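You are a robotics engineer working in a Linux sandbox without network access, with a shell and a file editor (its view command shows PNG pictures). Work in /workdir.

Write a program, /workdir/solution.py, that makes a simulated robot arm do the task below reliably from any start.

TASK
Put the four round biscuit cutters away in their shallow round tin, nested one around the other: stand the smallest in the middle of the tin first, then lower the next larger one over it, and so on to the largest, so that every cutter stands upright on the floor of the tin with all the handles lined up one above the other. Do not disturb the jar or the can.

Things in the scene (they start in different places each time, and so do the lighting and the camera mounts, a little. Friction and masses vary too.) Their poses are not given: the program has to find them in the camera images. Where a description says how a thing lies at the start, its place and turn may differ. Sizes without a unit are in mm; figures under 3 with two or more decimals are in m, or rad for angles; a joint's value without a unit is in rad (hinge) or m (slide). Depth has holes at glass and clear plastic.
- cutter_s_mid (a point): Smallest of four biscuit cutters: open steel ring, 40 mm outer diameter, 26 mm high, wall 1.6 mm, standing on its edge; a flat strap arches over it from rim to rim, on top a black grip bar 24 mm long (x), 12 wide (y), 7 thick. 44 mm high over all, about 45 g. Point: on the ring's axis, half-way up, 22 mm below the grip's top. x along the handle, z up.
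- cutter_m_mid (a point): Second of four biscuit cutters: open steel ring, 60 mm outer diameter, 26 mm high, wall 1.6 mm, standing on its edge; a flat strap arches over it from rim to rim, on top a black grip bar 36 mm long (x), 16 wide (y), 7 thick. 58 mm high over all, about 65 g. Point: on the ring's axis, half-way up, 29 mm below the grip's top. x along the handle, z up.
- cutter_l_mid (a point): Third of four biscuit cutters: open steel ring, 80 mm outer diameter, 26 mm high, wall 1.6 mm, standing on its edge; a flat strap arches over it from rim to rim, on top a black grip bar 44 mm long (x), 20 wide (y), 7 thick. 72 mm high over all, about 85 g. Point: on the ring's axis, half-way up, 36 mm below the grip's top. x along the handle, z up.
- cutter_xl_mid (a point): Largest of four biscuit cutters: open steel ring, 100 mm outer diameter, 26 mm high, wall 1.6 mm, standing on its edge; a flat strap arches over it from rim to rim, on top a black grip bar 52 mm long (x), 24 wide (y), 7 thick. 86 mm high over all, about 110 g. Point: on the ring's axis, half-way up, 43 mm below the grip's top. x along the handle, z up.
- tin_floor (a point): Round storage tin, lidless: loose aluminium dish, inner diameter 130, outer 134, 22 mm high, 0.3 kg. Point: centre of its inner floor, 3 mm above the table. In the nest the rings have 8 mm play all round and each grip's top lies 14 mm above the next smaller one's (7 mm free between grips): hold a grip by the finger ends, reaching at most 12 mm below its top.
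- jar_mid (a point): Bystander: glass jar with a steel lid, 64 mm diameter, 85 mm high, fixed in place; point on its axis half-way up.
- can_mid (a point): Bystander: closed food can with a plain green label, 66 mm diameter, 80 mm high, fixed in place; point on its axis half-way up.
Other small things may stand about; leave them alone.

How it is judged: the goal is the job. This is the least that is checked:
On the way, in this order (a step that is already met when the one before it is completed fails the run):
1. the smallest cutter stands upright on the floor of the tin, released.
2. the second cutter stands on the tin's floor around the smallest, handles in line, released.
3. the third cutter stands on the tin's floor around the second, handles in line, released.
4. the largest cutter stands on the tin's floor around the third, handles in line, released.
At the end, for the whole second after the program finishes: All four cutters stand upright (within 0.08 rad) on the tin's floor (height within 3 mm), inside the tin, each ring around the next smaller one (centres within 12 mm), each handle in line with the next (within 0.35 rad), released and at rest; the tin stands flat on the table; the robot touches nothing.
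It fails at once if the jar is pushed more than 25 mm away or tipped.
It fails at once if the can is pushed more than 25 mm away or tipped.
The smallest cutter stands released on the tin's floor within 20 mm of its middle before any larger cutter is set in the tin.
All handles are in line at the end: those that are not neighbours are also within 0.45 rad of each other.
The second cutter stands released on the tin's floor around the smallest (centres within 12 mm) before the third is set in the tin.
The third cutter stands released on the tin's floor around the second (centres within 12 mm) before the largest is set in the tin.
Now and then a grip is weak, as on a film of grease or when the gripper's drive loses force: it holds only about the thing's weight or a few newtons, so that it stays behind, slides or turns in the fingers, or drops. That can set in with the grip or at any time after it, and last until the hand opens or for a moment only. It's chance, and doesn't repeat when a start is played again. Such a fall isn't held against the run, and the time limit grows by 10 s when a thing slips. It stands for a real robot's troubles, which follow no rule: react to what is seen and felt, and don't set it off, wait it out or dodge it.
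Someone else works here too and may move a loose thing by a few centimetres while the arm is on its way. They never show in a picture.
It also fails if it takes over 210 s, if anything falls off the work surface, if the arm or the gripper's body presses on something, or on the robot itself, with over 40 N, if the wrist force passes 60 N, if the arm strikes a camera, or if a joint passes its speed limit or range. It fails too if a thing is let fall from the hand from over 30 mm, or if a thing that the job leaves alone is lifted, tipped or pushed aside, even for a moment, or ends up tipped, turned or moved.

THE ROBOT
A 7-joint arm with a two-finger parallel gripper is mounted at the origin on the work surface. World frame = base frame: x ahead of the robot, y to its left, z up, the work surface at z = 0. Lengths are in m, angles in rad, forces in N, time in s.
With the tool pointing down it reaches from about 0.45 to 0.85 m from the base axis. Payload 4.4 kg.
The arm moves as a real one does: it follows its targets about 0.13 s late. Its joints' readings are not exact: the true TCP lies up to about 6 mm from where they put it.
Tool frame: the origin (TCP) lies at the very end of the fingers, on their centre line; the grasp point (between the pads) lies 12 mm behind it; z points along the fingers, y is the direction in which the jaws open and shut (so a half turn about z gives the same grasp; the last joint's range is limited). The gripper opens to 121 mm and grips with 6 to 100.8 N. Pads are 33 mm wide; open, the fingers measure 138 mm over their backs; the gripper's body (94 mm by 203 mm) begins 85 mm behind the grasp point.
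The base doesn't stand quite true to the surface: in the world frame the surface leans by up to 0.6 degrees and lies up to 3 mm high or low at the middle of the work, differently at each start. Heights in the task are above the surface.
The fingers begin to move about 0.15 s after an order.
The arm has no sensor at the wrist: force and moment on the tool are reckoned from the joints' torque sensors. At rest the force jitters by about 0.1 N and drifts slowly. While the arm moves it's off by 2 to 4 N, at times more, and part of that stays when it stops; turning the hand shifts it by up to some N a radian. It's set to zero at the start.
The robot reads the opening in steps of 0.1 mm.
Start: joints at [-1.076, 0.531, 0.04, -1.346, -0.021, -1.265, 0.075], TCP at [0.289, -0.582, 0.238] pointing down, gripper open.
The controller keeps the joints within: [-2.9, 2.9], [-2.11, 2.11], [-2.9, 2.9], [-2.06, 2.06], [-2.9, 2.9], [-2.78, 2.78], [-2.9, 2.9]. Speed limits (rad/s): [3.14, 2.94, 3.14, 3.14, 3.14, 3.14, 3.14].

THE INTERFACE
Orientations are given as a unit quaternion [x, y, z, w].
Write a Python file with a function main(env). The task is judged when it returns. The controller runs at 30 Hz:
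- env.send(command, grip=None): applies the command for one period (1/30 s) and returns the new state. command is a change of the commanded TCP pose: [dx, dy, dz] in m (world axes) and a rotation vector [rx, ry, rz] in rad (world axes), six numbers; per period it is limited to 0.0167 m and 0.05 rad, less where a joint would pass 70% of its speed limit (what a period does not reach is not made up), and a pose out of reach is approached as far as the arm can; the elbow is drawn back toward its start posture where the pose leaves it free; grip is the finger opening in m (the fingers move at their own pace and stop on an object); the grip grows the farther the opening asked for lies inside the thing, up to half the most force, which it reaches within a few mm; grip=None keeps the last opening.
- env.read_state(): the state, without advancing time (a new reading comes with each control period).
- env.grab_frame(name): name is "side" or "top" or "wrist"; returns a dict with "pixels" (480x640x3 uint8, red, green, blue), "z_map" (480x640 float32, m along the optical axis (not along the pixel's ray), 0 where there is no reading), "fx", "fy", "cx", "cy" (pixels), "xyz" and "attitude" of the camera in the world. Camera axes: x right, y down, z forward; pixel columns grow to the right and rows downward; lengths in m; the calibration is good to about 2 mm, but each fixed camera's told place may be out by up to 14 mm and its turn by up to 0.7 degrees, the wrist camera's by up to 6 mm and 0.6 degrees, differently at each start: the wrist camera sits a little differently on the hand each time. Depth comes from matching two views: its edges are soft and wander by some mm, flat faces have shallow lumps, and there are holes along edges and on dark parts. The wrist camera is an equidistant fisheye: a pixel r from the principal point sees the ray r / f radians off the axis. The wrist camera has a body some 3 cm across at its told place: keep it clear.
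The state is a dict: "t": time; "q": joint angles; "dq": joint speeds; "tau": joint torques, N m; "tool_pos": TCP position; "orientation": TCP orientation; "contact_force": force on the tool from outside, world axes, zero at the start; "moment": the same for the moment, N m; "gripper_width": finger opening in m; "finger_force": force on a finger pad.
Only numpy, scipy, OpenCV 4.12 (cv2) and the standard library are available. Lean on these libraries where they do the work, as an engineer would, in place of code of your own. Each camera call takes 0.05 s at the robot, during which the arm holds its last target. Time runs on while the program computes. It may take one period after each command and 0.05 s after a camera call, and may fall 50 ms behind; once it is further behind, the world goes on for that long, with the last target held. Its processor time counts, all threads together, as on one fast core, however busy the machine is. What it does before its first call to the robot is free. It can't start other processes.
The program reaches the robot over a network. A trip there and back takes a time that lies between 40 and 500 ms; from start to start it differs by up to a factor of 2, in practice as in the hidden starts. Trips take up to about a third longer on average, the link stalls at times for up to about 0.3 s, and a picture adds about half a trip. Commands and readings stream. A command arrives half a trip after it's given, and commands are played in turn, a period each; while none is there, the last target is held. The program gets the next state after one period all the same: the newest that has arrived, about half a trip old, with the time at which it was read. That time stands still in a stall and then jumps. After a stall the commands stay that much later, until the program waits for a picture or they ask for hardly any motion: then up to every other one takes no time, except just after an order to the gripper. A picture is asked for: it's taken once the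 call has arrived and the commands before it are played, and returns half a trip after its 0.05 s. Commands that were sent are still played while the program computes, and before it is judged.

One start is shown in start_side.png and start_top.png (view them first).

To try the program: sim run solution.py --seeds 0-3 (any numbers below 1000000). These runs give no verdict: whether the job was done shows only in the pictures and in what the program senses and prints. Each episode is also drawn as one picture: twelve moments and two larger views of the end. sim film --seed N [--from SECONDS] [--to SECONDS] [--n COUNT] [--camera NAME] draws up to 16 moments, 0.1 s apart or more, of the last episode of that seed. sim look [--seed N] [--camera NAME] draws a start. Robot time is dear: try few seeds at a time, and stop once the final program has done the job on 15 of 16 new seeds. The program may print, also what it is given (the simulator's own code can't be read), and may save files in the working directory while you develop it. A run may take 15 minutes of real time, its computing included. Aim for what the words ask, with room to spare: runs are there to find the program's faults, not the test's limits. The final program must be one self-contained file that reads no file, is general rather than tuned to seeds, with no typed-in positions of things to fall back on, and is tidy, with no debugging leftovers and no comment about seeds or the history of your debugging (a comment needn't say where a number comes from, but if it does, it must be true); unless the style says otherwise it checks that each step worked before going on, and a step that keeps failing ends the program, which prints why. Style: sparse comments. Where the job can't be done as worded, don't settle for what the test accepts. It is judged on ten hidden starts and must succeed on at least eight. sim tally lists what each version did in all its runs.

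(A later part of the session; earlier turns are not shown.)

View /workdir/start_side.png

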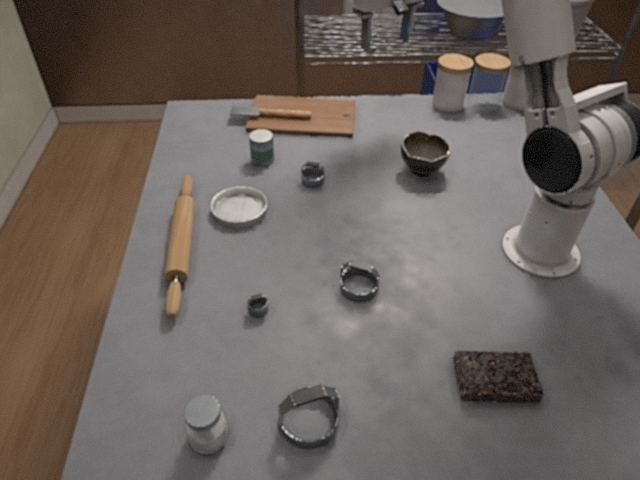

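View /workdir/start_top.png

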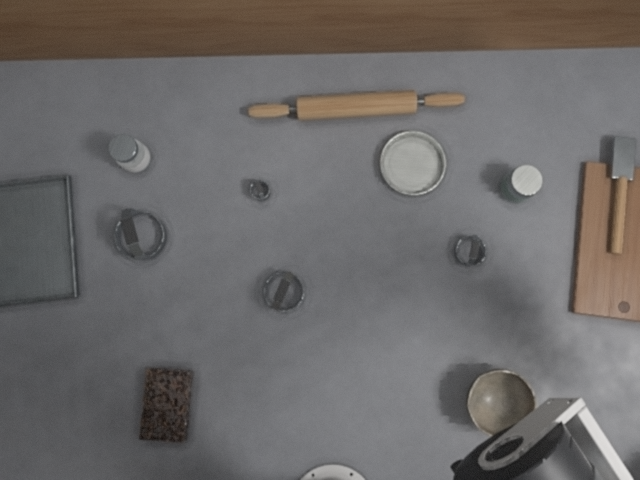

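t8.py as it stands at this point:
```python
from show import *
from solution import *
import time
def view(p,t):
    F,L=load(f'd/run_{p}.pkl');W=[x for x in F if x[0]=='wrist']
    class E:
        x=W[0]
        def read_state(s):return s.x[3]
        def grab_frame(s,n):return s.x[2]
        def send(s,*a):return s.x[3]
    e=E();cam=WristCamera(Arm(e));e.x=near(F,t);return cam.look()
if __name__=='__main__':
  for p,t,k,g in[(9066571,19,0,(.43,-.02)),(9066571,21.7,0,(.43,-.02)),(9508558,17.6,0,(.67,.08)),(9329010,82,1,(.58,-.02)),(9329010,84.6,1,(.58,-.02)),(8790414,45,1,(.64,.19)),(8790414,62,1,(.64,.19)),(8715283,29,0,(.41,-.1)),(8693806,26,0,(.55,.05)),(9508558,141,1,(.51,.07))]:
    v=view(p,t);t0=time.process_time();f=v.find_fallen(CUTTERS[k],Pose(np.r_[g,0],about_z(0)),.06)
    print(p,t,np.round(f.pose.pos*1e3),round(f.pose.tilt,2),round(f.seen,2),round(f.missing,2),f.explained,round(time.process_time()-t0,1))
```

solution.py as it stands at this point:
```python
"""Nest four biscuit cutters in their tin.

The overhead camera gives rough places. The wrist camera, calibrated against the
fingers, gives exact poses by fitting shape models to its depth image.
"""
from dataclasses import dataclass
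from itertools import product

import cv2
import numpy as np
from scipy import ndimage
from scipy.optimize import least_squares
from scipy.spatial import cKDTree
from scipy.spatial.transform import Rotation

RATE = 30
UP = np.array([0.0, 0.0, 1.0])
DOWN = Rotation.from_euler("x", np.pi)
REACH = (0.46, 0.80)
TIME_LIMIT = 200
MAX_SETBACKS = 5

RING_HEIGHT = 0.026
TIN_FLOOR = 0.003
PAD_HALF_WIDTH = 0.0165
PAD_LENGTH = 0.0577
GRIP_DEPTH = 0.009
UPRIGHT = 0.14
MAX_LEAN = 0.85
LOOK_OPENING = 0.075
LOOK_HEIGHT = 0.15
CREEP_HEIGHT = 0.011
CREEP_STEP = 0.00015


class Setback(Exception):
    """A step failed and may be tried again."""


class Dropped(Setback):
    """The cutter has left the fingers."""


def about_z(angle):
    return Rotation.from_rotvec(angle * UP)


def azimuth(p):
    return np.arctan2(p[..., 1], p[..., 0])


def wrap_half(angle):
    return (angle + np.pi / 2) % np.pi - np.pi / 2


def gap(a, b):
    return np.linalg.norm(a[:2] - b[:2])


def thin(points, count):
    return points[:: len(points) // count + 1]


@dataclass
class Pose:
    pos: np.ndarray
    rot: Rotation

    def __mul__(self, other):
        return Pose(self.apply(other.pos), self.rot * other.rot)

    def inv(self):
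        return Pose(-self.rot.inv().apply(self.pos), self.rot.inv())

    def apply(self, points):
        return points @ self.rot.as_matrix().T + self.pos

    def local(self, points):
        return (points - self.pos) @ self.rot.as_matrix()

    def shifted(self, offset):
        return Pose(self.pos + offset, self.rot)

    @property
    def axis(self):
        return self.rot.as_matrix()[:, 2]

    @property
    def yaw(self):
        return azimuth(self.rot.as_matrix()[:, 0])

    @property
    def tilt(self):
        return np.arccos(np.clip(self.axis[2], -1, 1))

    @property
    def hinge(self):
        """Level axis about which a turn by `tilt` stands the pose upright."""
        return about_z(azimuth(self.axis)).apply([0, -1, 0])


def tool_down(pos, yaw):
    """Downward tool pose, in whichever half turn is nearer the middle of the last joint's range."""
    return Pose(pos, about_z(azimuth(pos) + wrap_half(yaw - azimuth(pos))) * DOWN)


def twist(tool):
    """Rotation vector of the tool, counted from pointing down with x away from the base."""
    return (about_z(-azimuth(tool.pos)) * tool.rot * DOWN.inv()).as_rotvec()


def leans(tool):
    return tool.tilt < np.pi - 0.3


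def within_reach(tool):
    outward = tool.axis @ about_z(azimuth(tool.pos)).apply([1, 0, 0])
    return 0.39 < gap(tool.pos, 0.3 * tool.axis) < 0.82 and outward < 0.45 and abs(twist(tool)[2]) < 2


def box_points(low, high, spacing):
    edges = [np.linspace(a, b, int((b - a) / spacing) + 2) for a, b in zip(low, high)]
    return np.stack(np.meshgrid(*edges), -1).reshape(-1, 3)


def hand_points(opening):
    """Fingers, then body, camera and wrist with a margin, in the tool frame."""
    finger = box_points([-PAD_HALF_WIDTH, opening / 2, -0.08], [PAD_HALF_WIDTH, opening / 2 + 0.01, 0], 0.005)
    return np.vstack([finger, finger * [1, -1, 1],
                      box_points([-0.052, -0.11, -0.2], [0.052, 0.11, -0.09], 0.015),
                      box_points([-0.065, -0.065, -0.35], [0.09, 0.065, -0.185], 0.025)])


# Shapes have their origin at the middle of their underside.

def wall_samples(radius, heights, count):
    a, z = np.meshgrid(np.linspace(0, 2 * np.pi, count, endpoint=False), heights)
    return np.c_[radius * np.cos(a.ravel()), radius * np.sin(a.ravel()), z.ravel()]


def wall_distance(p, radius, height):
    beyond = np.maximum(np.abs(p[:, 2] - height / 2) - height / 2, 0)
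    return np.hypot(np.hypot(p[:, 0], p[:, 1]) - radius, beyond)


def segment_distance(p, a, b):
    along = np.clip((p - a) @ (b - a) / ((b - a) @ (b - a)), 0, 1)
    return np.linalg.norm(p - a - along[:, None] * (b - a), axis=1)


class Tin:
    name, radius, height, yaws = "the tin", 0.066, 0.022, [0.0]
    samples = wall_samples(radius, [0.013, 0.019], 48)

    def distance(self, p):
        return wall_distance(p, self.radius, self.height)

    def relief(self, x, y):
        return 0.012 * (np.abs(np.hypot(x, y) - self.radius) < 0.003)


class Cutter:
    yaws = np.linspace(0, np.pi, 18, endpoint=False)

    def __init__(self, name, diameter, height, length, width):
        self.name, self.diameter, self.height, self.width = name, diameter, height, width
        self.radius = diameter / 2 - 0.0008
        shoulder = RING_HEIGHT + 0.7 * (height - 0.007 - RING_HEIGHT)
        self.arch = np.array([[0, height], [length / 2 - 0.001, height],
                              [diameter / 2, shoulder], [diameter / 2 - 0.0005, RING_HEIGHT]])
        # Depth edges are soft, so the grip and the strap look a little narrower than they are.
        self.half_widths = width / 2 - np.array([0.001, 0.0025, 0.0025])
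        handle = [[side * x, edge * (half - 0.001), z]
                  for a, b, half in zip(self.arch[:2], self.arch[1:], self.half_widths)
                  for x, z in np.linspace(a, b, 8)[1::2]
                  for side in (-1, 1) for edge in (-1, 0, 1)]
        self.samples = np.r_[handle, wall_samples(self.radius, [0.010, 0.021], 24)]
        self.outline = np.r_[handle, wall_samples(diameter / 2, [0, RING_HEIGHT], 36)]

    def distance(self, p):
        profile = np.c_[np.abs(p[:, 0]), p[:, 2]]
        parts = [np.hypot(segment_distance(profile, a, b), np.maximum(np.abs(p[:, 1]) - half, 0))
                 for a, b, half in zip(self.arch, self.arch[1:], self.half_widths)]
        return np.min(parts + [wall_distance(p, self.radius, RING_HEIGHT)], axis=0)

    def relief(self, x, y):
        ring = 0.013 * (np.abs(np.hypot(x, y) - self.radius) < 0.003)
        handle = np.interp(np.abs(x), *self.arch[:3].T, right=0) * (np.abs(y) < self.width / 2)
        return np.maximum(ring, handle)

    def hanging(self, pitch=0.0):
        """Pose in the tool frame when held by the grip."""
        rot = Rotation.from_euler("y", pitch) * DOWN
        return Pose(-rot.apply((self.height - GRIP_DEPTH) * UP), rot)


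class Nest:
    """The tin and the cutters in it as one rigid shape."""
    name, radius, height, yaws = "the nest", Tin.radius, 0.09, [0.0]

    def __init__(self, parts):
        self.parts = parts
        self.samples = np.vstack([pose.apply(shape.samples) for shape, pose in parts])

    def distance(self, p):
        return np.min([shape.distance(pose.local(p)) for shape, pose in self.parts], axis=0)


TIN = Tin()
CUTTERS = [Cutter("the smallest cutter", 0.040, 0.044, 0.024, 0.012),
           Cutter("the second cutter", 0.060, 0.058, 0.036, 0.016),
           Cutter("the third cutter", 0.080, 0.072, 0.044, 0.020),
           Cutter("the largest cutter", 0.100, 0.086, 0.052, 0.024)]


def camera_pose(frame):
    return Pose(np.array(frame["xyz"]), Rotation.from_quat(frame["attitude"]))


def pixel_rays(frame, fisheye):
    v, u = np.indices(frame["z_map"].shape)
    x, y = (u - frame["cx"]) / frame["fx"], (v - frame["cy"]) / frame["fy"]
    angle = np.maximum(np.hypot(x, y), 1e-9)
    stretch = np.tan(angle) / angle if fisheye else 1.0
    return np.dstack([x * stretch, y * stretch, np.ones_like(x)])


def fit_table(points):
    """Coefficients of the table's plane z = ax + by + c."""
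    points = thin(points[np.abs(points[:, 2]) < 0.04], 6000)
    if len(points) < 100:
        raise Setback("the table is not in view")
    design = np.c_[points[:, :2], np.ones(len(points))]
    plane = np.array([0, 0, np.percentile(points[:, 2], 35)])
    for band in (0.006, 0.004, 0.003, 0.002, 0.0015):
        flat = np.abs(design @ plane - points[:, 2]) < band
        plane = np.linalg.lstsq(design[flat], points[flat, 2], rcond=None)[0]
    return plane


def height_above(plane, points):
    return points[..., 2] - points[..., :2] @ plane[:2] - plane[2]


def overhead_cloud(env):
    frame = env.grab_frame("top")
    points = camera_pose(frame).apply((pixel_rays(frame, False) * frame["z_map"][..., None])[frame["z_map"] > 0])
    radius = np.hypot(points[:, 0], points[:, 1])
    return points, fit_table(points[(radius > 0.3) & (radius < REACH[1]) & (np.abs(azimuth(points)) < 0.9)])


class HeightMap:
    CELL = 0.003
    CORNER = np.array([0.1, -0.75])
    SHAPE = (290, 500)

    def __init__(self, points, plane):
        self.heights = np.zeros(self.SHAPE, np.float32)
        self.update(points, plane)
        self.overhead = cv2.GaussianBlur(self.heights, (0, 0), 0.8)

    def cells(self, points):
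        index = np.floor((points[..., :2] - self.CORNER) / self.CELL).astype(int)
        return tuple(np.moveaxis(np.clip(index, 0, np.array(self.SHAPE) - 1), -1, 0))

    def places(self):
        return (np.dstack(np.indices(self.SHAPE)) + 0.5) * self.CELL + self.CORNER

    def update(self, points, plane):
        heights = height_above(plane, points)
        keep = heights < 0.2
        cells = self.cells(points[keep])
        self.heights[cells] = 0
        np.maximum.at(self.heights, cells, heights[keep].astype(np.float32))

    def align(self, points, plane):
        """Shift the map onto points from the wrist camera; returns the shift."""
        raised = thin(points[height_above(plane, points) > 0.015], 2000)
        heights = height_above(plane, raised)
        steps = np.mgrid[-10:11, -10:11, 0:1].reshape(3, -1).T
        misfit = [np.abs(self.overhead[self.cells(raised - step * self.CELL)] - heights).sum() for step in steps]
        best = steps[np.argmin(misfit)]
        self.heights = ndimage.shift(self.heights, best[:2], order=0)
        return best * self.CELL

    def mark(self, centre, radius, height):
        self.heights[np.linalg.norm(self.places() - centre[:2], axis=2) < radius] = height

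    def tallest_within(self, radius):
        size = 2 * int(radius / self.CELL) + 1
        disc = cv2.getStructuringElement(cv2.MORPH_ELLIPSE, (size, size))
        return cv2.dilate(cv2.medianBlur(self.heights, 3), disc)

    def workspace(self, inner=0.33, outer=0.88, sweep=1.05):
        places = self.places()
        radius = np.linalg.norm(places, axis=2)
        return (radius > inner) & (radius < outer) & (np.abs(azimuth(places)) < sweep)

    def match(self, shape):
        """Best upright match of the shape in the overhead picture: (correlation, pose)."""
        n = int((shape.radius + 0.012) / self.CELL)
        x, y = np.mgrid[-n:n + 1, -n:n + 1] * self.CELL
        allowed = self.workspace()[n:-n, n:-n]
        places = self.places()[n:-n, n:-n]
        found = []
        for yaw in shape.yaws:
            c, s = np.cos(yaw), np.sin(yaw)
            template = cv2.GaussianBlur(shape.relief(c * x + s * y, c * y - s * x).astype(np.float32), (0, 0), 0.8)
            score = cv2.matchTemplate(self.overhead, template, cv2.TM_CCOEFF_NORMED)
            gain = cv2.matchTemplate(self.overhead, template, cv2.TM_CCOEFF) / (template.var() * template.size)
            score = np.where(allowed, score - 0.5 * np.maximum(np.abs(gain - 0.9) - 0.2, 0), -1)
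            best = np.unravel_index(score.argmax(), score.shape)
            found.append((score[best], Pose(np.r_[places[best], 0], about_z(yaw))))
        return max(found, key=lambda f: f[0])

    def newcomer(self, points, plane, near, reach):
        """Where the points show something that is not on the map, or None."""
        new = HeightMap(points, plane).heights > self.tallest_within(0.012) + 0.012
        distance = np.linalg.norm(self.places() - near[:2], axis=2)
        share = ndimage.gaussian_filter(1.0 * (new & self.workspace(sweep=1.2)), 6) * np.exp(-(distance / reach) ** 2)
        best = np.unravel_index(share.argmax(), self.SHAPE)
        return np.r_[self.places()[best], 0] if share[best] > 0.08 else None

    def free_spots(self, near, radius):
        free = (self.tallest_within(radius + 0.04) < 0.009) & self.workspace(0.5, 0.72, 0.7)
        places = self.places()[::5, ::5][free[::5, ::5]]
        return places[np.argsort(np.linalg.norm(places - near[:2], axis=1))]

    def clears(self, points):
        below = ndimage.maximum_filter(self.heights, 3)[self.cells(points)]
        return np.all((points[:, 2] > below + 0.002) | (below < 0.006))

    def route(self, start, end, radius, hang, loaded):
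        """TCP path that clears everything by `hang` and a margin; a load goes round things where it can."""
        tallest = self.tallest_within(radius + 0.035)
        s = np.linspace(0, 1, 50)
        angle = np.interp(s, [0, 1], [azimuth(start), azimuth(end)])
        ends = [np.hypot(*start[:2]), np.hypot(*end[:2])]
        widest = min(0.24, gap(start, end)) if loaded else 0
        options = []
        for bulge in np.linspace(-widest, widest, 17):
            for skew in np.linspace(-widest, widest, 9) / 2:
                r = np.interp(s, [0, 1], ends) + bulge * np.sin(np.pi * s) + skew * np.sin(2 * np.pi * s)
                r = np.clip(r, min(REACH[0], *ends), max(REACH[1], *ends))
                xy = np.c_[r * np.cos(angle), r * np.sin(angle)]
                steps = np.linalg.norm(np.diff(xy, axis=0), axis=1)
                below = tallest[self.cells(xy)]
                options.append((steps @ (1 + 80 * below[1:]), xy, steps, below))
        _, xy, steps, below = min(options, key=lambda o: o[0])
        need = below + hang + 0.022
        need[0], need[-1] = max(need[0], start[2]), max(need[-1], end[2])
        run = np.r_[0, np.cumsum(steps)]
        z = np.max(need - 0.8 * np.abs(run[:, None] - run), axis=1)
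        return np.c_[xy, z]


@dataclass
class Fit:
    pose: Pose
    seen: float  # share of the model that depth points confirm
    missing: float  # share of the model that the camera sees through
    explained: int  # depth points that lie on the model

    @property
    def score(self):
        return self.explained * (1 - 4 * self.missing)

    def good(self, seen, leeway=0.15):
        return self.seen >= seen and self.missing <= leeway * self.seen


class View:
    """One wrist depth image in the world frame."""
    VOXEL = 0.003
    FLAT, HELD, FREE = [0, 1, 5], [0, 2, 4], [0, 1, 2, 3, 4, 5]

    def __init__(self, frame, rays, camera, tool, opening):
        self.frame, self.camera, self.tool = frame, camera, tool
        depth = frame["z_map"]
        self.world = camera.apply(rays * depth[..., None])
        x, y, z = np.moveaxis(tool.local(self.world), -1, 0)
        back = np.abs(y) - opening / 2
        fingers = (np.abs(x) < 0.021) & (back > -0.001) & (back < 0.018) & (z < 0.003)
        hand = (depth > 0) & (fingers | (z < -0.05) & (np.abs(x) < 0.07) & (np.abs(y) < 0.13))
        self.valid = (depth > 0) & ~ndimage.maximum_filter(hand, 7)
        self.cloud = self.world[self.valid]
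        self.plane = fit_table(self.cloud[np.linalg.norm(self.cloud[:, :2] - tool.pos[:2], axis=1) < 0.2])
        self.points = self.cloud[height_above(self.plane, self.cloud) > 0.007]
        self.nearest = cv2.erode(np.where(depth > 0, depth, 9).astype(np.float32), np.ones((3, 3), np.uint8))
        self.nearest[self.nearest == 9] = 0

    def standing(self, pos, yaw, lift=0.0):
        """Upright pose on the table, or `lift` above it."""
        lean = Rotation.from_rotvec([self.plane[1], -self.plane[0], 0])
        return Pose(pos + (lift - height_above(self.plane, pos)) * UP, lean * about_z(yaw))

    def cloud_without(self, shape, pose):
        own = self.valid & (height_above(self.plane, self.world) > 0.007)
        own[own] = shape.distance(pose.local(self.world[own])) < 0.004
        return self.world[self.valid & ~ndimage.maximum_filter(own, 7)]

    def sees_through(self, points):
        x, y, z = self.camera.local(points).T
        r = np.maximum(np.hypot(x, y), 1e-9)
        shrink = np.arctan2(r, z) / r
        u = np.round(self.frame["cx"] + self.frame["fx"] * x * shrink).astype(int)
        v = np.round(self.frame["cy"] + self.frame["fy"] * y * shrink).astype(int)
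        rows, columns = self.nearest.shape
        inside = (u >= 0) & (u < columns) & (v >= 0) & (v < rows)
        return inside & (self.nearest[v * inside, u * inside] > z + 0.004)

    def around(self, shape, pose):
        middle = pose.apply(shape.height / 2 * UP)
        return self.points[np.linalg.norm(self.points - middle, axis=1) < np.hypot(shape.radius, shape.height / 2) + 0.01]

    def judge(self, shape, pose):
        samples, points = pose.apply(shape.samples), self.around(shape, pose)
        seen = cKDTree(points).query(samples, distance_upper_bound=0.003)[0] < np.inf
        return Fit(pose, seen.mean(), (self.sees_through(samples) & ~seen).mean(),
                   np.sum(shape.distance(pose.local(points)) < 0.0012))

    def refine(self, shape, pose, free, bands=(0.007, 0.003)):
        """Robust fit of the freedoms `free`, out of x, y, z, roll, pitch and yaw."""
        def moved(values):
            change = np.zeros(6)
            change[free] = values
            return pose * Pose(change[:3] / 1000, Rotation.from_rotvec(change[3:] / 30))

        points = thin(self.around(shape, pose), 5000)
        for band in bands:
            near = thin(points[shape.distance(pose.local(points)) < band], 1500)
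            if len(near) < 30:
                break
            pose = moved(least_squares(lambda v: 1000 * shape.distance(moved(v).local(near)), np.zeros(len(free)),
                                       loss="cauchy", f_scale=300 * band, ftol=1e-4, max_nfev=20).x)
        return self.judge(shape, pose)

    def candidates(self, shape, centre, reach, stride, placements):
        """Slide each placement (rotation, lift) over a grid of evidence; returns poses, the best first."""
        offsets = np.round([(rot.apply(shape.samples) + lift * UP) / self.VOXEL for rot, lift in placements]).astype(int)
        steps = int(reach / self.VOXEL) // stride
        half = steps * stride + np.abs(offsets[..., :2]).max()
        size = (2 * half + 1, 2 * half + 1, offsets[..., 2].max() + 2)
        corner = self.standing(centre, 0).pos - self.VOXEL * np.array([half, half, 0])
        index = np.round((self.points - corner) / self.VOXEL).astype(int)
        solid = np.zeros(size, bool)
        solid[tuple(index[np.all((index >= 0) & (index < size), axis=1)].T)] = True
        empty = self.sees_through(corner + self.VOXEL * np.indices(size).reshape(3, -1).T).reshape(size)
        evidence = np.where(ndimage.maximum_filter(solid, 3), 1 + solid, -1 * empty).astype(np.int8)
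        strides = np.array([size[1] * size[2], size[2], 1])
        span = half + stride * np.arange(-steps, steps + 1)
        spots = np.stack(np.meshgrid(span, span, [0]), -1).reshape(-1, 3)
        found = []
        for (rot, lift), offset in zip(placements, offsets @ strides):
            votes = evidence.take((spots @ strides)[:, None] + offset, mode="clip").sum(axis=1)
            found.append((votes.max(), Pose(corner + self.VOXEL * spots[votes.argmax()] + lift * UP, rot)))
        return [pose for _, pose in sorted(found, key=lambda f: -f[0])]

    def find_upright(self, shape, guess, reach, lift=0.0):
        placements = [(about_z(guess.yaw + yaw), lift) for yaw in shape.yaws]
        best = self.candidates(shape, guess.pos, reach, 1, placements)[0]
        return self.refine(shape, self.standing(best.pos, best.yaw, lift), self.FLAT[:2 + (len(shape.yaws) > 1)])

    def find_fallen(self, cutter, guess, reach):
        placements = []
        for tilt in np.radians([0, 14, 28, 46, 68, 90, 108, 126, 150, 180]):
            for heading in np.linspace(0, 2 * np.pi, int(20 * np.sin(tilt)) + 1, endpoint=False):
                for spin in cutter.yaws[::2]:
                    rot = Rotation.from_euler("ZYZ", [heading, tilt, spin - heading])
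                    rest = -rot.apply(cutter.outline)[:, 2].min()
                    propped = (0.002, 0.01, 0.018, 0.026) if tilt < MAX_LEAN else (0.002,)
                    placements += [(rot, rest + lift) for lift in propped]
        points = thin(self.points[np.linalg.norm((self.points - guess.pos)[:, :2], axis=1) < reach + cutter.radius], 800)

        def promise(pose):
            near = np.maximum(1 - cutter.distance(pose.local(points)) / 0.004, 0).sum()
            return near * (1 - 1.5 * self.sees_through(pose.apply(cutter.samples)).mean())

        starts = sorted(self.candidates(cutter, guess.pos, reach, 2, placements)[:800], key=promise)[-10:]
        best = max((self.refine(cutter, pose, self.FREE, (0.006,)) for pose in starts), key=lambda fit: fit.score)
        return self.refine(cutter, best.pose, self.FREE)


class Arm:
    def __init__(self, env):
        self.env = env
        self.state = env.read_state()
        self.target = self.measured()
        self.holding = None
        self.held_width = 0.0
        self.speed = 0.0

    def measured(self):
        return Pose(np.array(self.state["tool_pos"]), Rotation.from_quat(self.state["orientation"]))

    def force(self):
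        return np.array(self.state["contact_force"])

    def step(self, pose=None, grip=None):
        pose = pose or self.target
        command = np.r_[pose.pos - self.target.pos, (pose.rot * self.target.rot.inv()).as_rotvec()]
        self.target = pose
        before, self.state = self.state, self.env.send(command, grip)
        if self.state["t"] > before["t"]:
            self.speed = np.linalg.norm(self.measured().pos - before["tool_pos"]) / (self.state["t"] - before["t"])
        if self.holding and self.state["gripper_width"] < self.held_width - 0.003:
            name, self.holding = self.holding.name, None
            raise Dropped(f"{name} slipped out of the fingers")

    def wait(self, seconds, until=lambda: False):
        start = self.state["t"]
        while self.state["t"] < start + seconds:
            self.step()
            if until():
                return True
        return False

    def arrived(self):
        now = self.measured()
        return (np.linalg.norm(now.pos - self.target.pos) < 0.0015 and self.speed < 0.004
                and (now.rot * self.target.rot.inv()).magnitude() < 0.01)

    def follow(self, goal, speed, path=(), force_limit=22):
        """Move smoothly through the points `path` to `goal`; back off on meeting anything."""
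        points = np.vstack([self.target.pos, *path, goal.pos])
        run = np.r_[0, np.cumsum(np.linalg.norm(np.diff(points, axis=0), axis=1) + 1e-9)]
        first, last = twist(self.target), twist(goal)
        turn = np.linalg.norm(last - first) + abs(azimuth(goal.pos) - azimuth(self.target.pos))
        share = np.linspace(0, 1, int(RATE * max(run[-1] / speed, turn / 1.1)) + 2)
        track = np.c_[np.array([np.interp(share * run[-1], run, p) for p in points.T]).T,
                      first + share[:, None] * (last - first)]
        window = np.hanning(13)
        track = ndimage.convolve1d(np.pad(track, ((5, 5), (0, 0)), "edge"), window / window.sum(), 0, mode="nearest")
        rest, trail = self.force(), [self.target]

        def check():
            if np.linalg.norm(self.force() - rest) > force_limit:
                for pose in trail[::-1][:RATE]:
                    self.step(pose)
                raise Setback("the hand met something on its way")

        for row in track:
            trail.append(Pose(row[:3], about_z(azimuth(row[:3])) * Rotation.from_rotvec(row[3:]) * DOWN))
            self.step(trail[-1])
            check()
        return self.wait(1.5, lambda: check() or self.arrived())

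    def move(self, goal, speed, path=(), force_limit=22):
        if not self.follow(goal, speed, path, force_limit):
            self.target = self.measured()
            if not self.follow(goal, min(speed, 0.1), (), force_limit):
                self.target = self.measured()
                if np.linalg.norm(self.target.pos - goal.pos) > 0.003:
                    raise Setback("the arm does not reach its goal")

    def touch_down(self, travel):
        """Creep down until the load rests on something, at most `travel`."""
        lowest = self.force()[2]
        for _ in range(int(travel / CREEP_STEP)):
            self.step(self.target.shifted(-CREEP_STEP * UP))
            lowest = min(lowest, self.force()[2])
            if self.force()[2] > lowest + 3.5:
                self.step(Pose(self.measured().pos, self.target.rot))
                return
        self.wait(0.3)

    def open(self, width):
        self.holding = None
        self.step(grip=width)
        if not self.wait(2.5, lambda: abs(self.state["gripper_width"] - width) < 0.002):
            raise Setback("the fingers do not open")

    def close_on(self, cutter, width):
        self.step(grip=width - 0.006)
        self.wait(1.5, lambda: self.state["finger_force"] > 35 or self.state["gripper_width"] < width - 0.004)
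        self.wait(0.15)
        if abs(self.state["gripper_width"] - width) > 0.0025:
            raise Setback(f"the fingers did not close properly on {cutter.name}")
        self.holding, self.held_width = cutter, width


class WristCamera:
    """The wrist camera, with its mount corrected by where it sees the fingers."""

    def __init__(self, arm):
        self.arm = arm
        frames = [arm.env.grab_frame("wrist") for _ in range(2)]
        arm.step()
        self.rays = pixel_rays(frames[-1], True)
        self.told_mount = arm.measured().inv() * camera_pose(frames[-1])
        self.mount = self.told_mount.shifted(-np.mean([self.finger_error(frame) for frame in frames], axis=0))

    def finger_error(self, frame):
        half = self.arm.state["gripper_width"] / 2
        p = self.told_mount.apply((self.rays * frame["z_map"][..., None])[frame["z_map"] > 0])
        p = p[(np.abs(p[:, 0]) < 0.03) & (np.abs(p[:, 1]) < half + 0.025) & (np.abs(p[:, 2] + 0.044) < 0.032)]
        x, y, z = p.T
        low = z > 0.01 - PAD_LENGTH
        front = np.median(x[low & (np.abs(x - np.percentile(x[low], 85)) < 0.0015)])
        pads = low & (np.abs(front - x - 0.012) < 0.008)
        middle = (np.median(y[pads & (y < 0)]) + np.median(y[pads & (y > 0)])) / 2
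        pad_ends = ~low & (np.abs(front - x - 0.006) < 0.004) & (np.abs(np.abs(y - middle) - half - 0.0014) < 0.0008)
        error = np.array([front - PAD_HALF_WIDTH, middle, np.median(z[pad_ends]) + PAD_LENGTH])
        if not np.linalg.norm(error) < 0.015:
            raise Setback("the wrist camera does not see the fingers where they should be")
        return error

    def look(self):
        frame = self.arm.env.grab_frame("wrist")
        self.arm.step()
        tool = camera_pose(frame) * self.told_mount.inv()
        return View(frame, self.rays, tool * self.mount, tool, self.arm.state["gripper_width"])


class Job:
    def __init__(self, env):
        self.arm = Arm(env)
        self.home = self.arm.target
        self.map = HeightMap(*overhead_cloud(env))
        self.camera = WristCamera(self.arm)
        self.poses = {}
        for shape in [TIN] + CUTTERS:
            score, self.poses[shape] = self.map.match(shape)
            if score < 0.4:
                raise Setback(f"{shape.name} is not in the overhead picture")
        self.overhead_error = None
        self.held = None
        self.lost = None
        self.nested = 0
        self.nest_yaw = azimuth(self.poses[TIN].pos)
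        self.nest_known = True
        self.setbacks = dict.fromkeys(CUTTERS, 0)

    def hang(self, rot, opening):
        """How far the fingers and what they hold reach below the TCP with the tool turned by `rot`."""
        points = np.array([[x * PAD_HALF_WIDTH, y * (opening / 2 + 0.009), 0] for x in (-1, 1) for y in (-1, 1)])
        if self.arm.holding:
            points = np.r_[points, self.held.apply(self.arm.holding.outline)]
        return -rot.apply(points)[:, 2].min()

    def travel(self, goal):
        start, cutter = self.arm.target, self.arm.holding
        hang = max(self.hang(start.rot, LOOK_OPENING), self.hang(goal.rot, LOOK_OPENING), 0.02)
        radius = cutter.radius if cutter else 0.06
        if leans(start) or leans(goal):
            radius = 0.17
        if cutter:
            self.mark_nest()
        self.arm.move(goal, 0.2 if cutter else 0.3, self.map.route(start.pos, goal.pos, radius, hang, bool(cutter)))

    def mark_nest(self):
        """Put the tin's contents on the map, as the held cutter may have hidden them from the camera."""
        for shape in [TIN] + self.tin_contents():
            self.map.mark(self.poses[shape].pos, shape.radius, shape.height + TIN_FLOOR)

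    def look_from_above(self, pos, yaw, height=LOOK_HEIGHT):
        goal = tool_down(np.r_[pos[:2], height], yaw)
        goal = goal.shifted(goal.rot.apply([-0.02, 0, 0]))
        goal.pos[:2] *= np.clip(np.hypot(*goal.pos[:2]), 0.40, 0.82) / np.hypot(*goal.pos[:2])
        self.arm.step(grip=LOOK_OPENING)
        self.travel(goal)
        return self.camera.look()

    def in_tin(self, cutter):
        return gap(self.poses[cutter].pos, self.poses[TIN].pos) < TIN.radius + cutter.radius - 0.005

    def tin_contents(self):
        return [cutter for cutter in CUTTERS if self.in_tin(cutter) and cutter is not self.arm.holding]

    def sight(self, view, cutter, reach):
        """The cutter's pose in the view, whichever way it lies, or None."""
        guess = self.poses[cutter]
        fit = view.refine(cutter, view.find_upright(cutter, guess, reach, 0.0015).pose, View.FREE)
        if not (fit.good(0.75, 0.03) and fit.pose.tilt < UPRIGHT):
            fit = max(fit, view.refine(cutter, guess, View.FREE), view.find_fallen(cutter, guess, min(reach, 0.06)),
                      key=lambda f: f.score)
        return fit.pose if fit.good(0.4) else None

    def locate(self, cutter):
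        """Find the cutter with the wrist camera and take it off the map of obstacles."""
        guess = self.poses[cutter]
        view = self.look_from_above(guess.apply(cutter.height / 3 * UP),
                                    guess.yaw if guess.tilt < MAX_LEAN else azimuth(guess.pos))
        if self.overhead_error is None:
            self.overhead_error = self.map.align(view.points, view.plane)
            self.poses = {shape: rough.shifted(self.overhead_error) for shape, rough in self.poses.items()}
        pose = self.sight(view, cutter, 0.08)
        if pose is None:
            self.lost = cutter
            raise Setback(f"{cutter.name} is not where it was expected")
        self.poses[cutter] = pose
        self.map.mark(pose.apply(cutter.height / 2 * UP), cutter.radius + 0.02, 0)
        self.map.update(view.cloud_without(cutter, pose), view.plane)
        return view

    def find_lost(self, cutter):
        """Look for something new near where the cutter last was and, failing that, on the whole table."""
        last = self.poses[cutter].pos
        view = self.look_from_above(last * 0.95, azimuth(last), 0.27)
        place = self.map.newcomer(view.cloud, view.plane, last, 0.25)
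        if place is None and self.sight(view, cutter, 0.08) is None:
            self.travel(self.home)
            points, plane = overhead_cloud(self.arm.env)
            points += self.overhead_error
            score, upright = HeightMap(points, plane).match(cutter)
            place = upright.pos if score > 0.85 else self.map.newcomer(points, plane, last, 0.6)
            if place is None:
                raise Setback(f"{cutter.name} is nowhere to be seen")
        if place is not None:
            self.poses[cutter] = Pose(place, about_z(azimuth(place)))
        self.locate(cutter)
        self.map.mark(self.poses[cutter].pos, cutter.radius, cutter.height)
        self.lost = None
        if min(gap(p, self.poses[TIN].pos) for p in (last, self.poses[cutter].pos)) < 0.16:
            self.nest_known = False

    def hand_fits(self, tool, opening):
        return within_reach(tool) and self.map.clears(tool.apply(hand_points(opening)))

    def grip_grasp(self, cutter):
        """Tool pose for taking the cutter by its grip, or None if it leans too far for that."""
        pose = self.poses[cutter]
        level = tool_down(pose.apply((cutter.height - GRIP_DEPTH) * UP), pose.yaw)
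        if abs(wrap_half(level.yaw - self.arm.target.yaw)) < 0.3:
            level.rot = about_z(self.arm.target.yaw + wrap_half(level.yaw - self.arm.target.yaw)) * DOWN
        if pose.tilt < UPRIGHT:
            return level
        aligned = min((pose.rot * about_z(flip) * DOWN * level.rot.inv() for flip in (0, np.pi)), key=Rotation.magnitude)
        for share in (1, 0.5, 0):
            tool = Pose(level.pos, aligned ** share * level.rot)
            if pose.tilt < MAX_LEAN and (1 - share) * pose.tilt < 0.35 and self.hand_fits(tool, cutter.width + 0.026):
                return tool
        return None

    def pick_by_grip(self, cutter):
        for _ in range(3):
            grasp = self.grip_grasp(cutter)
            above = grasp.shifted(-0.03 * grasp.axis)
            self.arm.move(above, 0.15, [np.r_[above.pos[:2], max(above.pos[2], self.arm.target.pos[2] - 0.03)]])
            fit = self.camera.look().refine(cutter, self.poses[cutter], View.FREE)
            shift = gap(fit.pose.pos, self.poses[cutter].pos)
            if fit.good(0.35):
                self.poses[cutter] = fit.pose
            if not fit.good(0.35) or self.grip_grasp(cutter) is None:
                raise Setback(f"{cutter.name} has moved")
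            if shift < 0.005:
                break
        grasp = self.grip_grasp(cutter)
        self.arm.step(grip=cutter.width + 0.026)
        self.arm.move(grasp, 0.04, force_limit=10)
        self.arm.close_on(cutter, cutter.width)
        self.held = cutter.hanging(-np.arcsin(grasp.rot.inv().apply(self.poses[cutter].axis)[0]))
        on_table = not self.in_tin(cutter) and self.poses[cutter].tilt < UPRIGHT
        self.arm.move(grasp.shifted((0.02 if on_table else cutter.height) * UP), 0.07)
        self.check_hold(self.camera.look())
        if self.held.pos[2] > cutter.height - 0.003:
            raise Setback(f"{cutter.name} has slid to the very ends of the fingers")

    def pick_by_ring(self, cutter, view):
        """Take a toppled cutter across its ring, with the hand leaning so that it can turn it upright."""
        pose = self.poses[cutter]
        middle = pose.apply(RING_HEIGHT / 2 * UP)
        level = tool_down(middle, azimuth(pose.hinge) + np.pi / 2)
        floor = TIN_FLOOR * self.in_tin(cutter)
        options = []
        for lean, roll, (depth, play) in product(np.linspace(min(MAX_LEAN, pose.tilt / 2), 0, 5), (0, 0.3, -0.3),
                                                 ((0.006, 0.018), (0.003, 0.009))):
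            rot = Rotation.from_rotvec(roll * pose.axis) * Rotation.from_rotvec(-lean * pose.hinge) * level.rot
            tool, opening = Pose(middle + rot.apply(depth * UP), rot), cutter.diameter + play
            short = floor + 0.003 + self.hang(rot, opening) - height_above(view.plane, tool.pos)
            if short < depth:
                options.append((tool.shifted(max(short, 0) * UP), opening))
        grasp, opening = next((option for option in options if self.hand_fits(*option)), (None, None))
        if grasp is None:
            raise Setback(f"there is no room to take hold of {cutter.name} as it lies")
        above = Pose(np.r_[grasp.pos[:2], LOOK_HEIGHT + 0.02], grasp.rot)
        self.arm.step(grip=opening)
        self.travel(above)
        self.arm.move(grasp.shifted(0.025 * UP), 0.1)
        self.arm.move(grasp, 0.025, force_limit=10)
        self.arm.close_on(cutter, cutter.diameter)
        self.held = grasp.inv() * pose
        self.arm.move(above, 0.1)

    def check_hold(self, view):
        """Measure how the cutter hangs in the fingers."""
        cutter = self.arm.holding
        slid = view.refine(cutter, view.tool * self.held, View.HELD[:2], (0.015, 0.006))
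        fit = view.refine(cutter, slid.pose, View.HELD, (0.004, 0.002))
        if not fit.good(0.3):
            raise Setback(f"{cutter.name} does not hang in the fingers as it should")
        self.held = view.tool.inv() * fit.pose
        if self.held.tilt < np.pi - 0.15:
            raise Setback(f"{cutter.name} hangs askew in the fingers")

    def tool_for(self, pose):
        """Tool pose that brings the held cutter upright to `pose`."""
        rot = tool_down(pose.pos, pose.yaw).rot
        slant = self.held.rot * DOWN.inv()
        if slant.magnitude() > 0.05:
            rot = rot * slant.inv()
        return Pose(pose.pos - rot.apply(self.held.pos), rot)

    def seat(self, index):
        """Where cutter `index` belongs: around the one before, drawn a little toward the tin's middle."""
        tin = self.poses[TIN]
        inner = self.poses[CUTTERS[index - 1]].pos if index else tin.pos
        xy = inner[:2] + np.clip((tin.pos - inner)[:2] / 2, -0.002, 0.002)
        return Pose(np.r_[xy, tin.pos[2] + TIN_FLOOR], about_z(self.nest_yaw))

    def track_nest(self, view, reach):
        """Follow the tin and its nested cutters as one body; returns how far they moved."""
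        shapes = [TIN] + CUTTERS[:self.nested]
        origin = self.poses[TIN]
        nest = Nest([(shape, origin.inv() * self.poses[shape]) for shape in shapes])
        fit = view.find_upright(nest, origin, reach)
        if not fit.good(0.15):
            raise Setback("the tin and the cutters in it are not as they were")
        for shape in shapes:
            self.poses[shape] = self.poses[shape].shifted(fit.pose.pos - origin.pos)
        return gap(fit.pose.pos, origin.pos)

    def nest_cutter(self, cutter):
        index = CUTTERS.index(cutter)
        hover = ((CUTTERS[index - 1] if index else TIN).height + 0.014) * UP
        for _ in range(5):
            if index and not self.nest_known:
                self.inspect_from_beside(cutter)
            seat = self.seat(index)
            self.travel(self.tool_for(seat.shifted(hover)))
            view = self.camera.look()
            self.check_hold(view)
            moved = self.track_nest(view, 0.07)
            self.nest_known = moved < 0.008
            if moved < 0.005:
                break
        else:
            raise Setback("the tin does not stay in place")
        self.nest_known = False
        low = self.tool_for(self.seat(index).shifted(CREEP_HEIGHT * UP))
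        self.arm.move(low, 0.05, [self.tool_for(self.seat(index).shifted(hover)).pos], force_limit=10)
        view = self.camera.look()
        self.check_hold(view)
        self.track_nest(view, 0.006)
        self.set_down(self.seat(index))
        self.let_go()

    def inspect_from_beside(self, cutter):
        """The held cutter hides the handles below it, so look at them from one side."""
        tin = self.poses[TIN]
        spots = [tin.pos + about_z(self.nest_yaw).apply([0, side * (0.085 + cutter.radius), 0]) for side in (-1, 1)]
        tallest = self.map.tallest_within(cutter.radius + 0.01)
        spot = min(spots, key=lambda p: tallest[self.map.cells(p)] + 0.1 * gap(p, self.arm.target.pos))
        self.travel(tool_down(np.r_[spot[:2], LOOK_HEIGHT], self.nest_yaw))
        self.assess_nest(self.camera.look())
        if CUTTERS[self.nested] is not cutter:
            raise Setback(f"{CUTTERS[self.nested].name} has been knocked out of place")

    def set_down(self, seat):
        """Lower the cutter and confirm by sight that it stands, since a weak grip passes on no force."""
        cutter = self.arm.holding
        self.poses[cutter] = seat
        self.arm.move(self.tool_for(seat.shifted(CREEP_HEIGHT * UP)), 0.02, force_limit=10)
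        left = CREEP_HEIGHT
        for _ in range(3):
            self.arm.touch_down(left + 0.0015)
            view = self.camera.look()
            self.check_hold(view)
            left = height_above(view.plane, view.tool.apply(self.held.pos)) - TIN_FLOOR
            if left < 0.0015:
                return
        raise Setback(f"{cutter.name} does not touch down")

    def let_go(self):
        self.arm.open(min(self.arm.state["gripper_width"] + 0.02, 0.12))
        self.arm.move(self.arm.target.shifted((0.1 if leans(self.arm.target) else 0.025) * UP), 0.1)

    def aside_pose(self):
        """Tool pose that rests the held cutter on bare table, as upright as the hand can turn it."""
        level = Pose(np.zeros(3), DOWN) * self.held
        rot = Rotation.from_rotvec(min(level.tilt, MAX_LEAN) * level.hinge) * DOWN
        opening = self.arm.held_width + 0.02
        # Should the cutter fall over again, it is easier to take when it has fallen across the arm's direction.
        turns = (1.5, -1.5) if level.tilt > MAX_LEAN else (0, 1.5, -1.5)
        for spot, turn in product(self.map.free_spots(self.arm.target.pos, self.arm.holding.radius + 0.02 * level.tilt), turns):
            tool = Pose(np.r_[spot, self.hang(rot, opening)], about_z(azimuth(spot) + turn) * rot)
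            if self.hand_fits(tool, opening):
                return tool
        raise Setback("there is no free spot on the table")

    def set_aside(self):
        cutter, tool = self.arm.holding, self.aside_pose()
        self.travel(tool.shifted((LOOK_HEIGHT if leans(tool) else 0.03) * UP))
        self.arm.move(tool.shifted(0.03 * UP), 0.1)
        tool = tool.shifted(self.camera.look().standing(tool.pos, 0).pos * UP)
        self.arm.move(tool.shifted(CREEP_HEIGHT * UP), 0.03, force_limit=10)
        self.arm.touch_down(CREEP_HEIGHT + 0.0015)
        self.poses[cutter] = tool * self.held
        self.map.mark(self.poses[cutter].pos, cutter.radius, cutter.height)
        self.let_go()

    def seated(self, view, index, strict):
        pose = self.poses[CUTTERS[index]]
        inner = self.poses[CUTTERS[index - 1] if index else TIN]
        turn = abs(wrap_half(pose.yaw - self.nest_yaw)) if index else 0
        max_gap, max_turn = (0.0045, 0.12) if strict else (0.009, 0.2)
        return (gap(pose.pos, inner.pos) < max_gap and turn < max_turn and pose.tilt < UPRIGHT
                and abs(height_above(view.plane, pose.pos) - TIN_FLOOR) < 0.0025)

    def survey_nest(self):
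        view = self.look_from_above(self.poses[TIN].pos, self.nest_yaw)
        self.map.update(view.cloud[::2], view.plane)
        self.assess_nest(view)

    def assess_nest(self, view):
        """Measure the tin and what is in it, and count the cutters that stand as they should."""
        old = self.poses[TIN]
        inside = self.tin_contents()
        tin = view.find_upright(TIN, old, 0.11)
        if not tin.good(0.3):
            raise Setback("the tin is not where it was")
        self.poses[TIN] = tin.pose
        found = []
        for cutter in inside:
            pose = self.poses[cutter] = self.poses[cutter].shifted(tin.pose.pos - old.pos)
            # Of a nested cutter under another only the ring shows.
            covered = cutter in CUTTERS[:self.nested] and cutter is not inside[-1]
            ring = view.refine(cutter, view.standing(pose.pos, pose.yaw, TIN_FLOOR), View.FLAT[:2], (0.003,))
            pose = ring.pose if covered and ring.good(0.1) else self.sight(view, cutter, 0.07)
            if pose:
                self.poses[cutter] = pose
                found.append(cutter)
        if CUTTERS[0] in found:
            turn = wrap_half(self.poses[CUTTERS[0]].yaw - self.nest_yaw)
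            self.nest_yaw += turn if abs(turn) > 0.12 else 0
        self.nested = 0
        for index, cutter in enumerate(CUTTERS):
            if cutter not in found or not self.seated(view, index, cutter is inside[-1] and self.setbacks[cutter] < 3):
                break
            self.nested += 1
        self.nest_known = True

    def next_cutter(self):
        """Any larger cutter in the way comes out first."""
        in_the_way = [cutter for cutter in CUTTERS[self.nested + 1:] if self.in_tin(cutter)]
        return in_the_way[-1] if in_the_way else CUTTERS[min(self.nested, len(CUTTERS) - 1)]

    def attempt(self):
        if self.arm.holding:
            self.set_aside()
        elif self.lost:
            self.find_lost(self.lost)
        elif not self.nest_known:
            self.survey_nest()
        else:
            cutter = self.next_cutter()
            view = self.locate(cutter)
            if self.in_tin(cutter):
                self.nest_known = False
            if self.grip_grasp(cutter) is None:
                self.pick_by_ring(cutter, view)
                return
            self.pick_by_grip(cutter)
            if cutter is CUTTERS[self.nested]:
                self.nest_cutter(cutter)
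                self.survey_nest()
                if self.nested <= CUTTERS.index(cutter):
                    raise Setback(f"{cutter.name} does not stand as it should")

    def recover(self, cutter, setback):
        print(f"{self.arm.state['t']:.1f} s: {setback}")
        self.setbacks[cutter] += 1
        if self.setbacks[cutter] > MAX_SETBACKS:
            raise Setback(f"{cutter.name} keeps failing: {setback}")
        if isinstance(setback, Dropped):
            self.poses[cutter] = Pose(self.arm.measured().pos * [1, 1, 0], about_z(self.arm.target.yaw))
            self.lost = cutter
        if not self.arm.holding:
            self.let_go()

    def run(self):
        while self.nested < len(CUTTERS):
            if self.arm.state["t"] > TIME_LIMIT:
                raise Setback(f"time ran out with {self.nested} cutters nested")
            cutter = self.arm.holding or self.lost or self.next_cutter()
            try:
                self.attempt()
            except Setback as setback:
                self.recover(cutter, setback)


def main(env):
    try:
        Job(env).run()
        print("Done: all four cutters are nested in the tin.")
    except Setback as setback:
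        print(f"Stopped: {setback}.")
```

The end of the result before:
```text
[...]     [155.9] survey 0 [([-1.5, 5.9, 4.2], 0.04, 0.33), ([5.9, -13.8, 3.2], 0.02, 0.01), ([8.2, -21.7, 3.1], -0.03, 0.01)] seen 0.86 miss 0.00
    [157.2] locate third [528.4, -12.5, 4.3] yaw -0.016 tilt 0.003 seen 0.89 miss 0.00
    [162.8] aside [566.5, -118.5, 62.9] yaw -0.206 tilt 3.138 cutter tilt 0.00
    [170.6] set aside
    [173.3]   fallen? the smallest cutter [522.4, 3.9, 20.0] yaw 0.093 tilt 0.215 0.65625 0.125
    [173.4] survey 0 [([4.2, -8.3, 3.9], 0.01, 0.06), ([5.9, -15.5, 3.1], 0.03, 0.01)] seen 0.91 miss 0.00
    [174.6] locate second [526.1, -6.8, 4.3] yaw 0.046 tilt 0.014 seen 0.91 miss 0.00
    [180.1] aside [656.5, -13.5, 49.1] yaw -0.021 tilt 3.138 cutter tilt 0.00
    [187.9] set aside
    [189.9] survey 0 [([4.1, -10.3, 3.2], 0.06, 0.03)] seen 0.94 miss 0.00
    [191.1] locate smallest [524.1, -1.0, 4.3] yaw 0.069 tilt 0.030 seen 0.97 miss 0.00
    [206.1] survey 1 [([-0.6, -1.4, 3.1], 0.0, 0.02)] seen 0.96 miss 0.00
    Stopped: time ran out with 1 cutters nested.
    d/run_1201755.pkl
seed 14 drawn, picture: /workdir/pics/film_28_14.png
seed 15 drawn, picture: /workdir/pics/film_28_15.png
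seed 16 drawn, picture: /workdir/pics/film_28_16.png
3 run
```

```bash
cd /workdir; python3 - <<'E'
s=open('solution.py').read()
def rep(a,b):
    global s
    assert s.count(a)==1,a
    s=s.replace(a,b)
def between(a,b,new):
    global s
    i=s.index(a);j=s.index(b,i);s=s[:i]+new+s[j:]
between("    def find_upright(","    def find_fallen",'''    def find_upright(self, shape, guess, reach, lift=0.0, turns=(0.0,)):
        placements = [(about_z(guess.yaw + turn), lift) for turn in turns]
        best = self.candidates(shape, guess.pos, reach, 1, placements)[0]
        return self.refine(shape, self.standing(best.pos, best.yaw, lift), self.FLAT if len(turns) > 1 else self.SLIDE)

    def find_covered(self, cutter, guess):
        """A nested cutter under another shows only its ring, unless its handle has turned out of line."""
        in_line = self.find_upright(cutter, guess, 0.024, TIN_FLOOR)
        turned = self.find_upright(cutter, in_line.pose, 0.006, TIN_FLOOR, cutter.yaws)
        fit = turned if turned.score > 1.5 * in_line.score else in_line
        return fit.pose if fit.good(0.15, 0.3) else None

''')
rep("    FLAT, HELD, FREE = [0, 1, 5], [0, 2, 4], [0, 1, 2, 3, 4, 5]","    SLIDE, FLAT, HELD_STRAIGHT, HELD, FREE = [0, 1], [0, 1, 5], [0, 2], [0, 2, 4], [0, 1, 2, 3, 4, 5]")
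rep("View.HELD[:2]","View.HELD_STRAIGHT")
rep('name, radius, height, yaws = "the nest", Tin.radius, 0.09, [0.0]','radius, height = Tin.radius, 0.09')
rep("view.find_upright(cutter, guess, reach, 0.0015)","view.find_upright(cutter, guess, reach, 0.0015, cutter.yaws)")
rep("        xy = inner[:2] + np.clip((tin.pos - inner)[:2] / 2, -0.002, 0.002)\n","        xy = inner[:2] + (tin.pos - inner)[:2] * 0.003 / max(gap(tin.pos, inner), 0.006)\n")
between("    def seated(","    def survey_nest",'''    def seated(self, view, index):
        pose, tin = self.poses[CUTTERS[index]], self.poses[TIN]
        inner = [self.poses[cutter] for cutter in CUTTERS[:index]]
        centred = gap(pose.pos, inner[-1].pos) < 0.0098 if inner else gap(pose.pos, tin.pos) < 0.01
        return (centred and gap(pose.pos, tin.pos) < 0.014 and pose.tilt < UPRIGHT
                and abs(height_above(view.plane, pose.pos) - TIN_FLOOR) < 0.0022
                and all(abs(wrap_half(pose.yaw - other.yaw)) < 0.2 for other in inner))

''')
between("            pose = self.poses[cutter] = self.poses[cutter].shifted(tin","        self.nest_known = True\n\n    def next",'''            pose = self.poses[cutter] = self.poses[cutter].shifted(tin.pose.pos - old.pos)
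            covered = cutter in CUTTERS[:self.nested] and cutter is not inside[-1]
            pose = view.find_covered(cutter, pose) if covered else self.sight(view, cutter, 0.07)
            if pose:
                self.poses[cutter] = pose
                found.append(cutter)
        self.nested = 0
        while self.nested < len(CUTTERS) and CUTTERS[self.nested] in found and self.seated(view, self.nested):
            self.nested += 1
        if self.nested:
            yaws = np.array([self.poses[cutter].yaw for cutter in CUTTERS[:self.nested]])
            self.nest_yaw += wrap_half(yaws - self.nest_yaw).mean()
''')
rep("        return self.points[np.linalg.norm(self.points - middle, axis=1) < np.hypot(shape.radius, shape.height / 2) + 0.01]",
"        extent = np.hypot(shape.radius, shape.height / 2) + 0.01\n        return self.points[np.linalg.norm(self.points - middle, axis=1) < extent]")
rep("        offsets = np.round([(rot.apply(shape.samples) + lift * UP) / self.VOXEL for rot, lift in placements]).astype(int)",
"        offsets = np.array([rot.apply(shape.samples) + lift * UP for rot, lift in placements])\n        offsets = np.round(offsets / self.VOXEL).astype(int)")
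rep("        points = thin(self.points[np.linalg.norm((self.points - guess.pos)[:, :2], axis=1) < reach + cutter.radius], 800)",
"        distance = np.linalg.norm(self.points[:, :2] - guess.pos[:2], axis=1)\n        points = thin(self.points[distance < reach + cutter.radius], 800)")
rep("        aligned = min((pose.rot * about_z(flip) * DOWN * level.rot.inv() for flip in (0, np.pi)), key=Rotation.magnitude)",
"        aligned = min((pose.rot * about_z(flip) * DOWN * level.rot.inv() for flip in (0, np.pi)),\n                      key=Rotation.magnitude)")
rep("        for spot, turn in product(self.map.free_spots(self.arm.target.pos, self.arm.holding.radius + 0.02 * level.tilt), turns):",
"        spots = self.map.free_spots(self.arm.target.pos, self.arm.holding.radius + 0.02 * level.tilt)\n        for spot, turn in product(spots, turns):")
open('solution.py','w').write(s)
E
cat > t10.py <<'E'
from t8 import *
import t8,functools
t8.load=functools.lru_cache(None)(t8.load)
for p,tin,ts in[(1139006,(.461,.0255),[(42.2,2),(58.9,3),(118.4,3),(135.4,4),(155.2,3),(196.4,4)]),(1153639,(.428,-.072),[(60.8,3),(80.7,2),(135.6,2),(154.9,3),(170.9,4),(191.3,3)]),(1201755,(.52,.01),[(38,2),(53,3),(107.9,3),(125.5,4),(154,3),(172.3,2)])]:
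  for t,n in ts:
    v=view(p,t);T=v.find_upright(TIN,Pose(np.r_[tin,0],about_z(0)),.05).pose;o=[]
    for c in CUTTERS[:n-1]:
        g=Pose(T.pos,about_z(v.tool.yaw));a=v.find_upright(c,g,.024,.003);b=v.find_upright(c,a.pose,.006,.003,c.yaws)
        o.append(f"{np.round((a.pose.pos-T.pos)[:2]*1e3)} s{a.seen:.2f} m{a.missing:.2f} x{b.score/a.score:.2f} yaw{wrap_half(b.pose.yaw-g.yaw):.2f}")
    print(p,t,' | '.join(o))
E
OPENBLAS_NUM_THREADS=1 python3 t10.py
```

```text
1139006 42.2 [ 6. -6.] s0.55 m0.14 x1.21 yaw0.21
1139006 58.9 [19.  8.] s0.52 m0.24 x-1.74 yaw-0.15 | [16. -3.] s0.52 m0.09 x0.73 yaw-0.30
1139006 118.4 [20.  7.] s0.39 m0.09 x1.22 yaw0.45 | [13.  2.] s0.50 m0.09 x0.95 yaw-0.16
1139006 135.4 [18. -8.] s0.46 m0.23 x2.67 yaw0.40 | [11.  4.] s0.47 m0.04 x0.86 yaw0.18 | [-26.  -9.] s0.44 m0.19 x2.09 yaw0.08
1139006 155.2 [16. 10.] s0.38 m0.07 x1.20 yaw-0.68 | [5. 9.] s0.52 m0.06 x1.10 yaw-0.05
1139006 196.4 [-16.  14.] s0.32 m0.22 x-6.03 yaw0.04 | [19. 11.] s0.31 m0.19 x2.36 yaw-0.06 | [14. -1.] s0.49 m0.07 x0.71 yaw-0.04
1153639 60.8 [ 3. -4.] s0.46 m0.06 x1.10 yaw-0.11 | [-0. 10.] s0.48 m0.14 x3.31 yaw0.38
1153639 80.7 [-2.  3.] s0.54 m0.00 x1.04 yaw0.17
1153639 135.6 [ 7. -9.] s0.49 m0.18 x0.91 yaw0.28
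1153639 154.9 [ 4. 10.] s0.44 m0.12 x0.84 yaw-0.13 | [ 9. -6.] s0.50 m0.07 x0.78 yaw0.19
1153639 170.9 [ -1. -16.] s0.43 m0.15 x0.00 yaw0.12 | [-17.  -9.] s0.34 m0.04 x0.69 yaw0.04 | [-25.  -0.] s0.44 m0.08 x1.10 yaw-0.08
1153639 191.3 [ 7. -7.] s0.45 m0.03 x0.96 yaw-0.53 | [-6. -7.] s0.48 m0.12 x0.95 yaw-0.13
1201755 38 [  7. -10.] s0.47 m0.24 x0.00 yaw0.04
1201755 53 [ 4. 11.] s0.42 m0.03 x1.11 yaw-0.24 | [-5.  5.] s0.49 m0.08 x1.80 yaw-0.09
1201755 107.9 [  2. -12.] s0.38 m0.10 x1.09 yaw-0.00 | [13. -4.] s0.51 m0.07 x1.16 yaw0.15
1201755 125.5 [ 2. -5.] s0.62 m0.00 x0.89 yaw-0.05 | [  6. -14.] s0.56 m0.00 x1.02 yaw0.06 | [  8. -22.] s0.83 m0.00 x1.02 yaw-0.05
1201755 154 [ 2. -6.] s0.65 m0.00 x0.96 yaw-0.02 | [  6. -14.] s0.56 m0.00 x1.00 yaw0.02
1201755 172.3 [ 3. -8.] s0.65 m0.00 x1.01 yaw0.05
```

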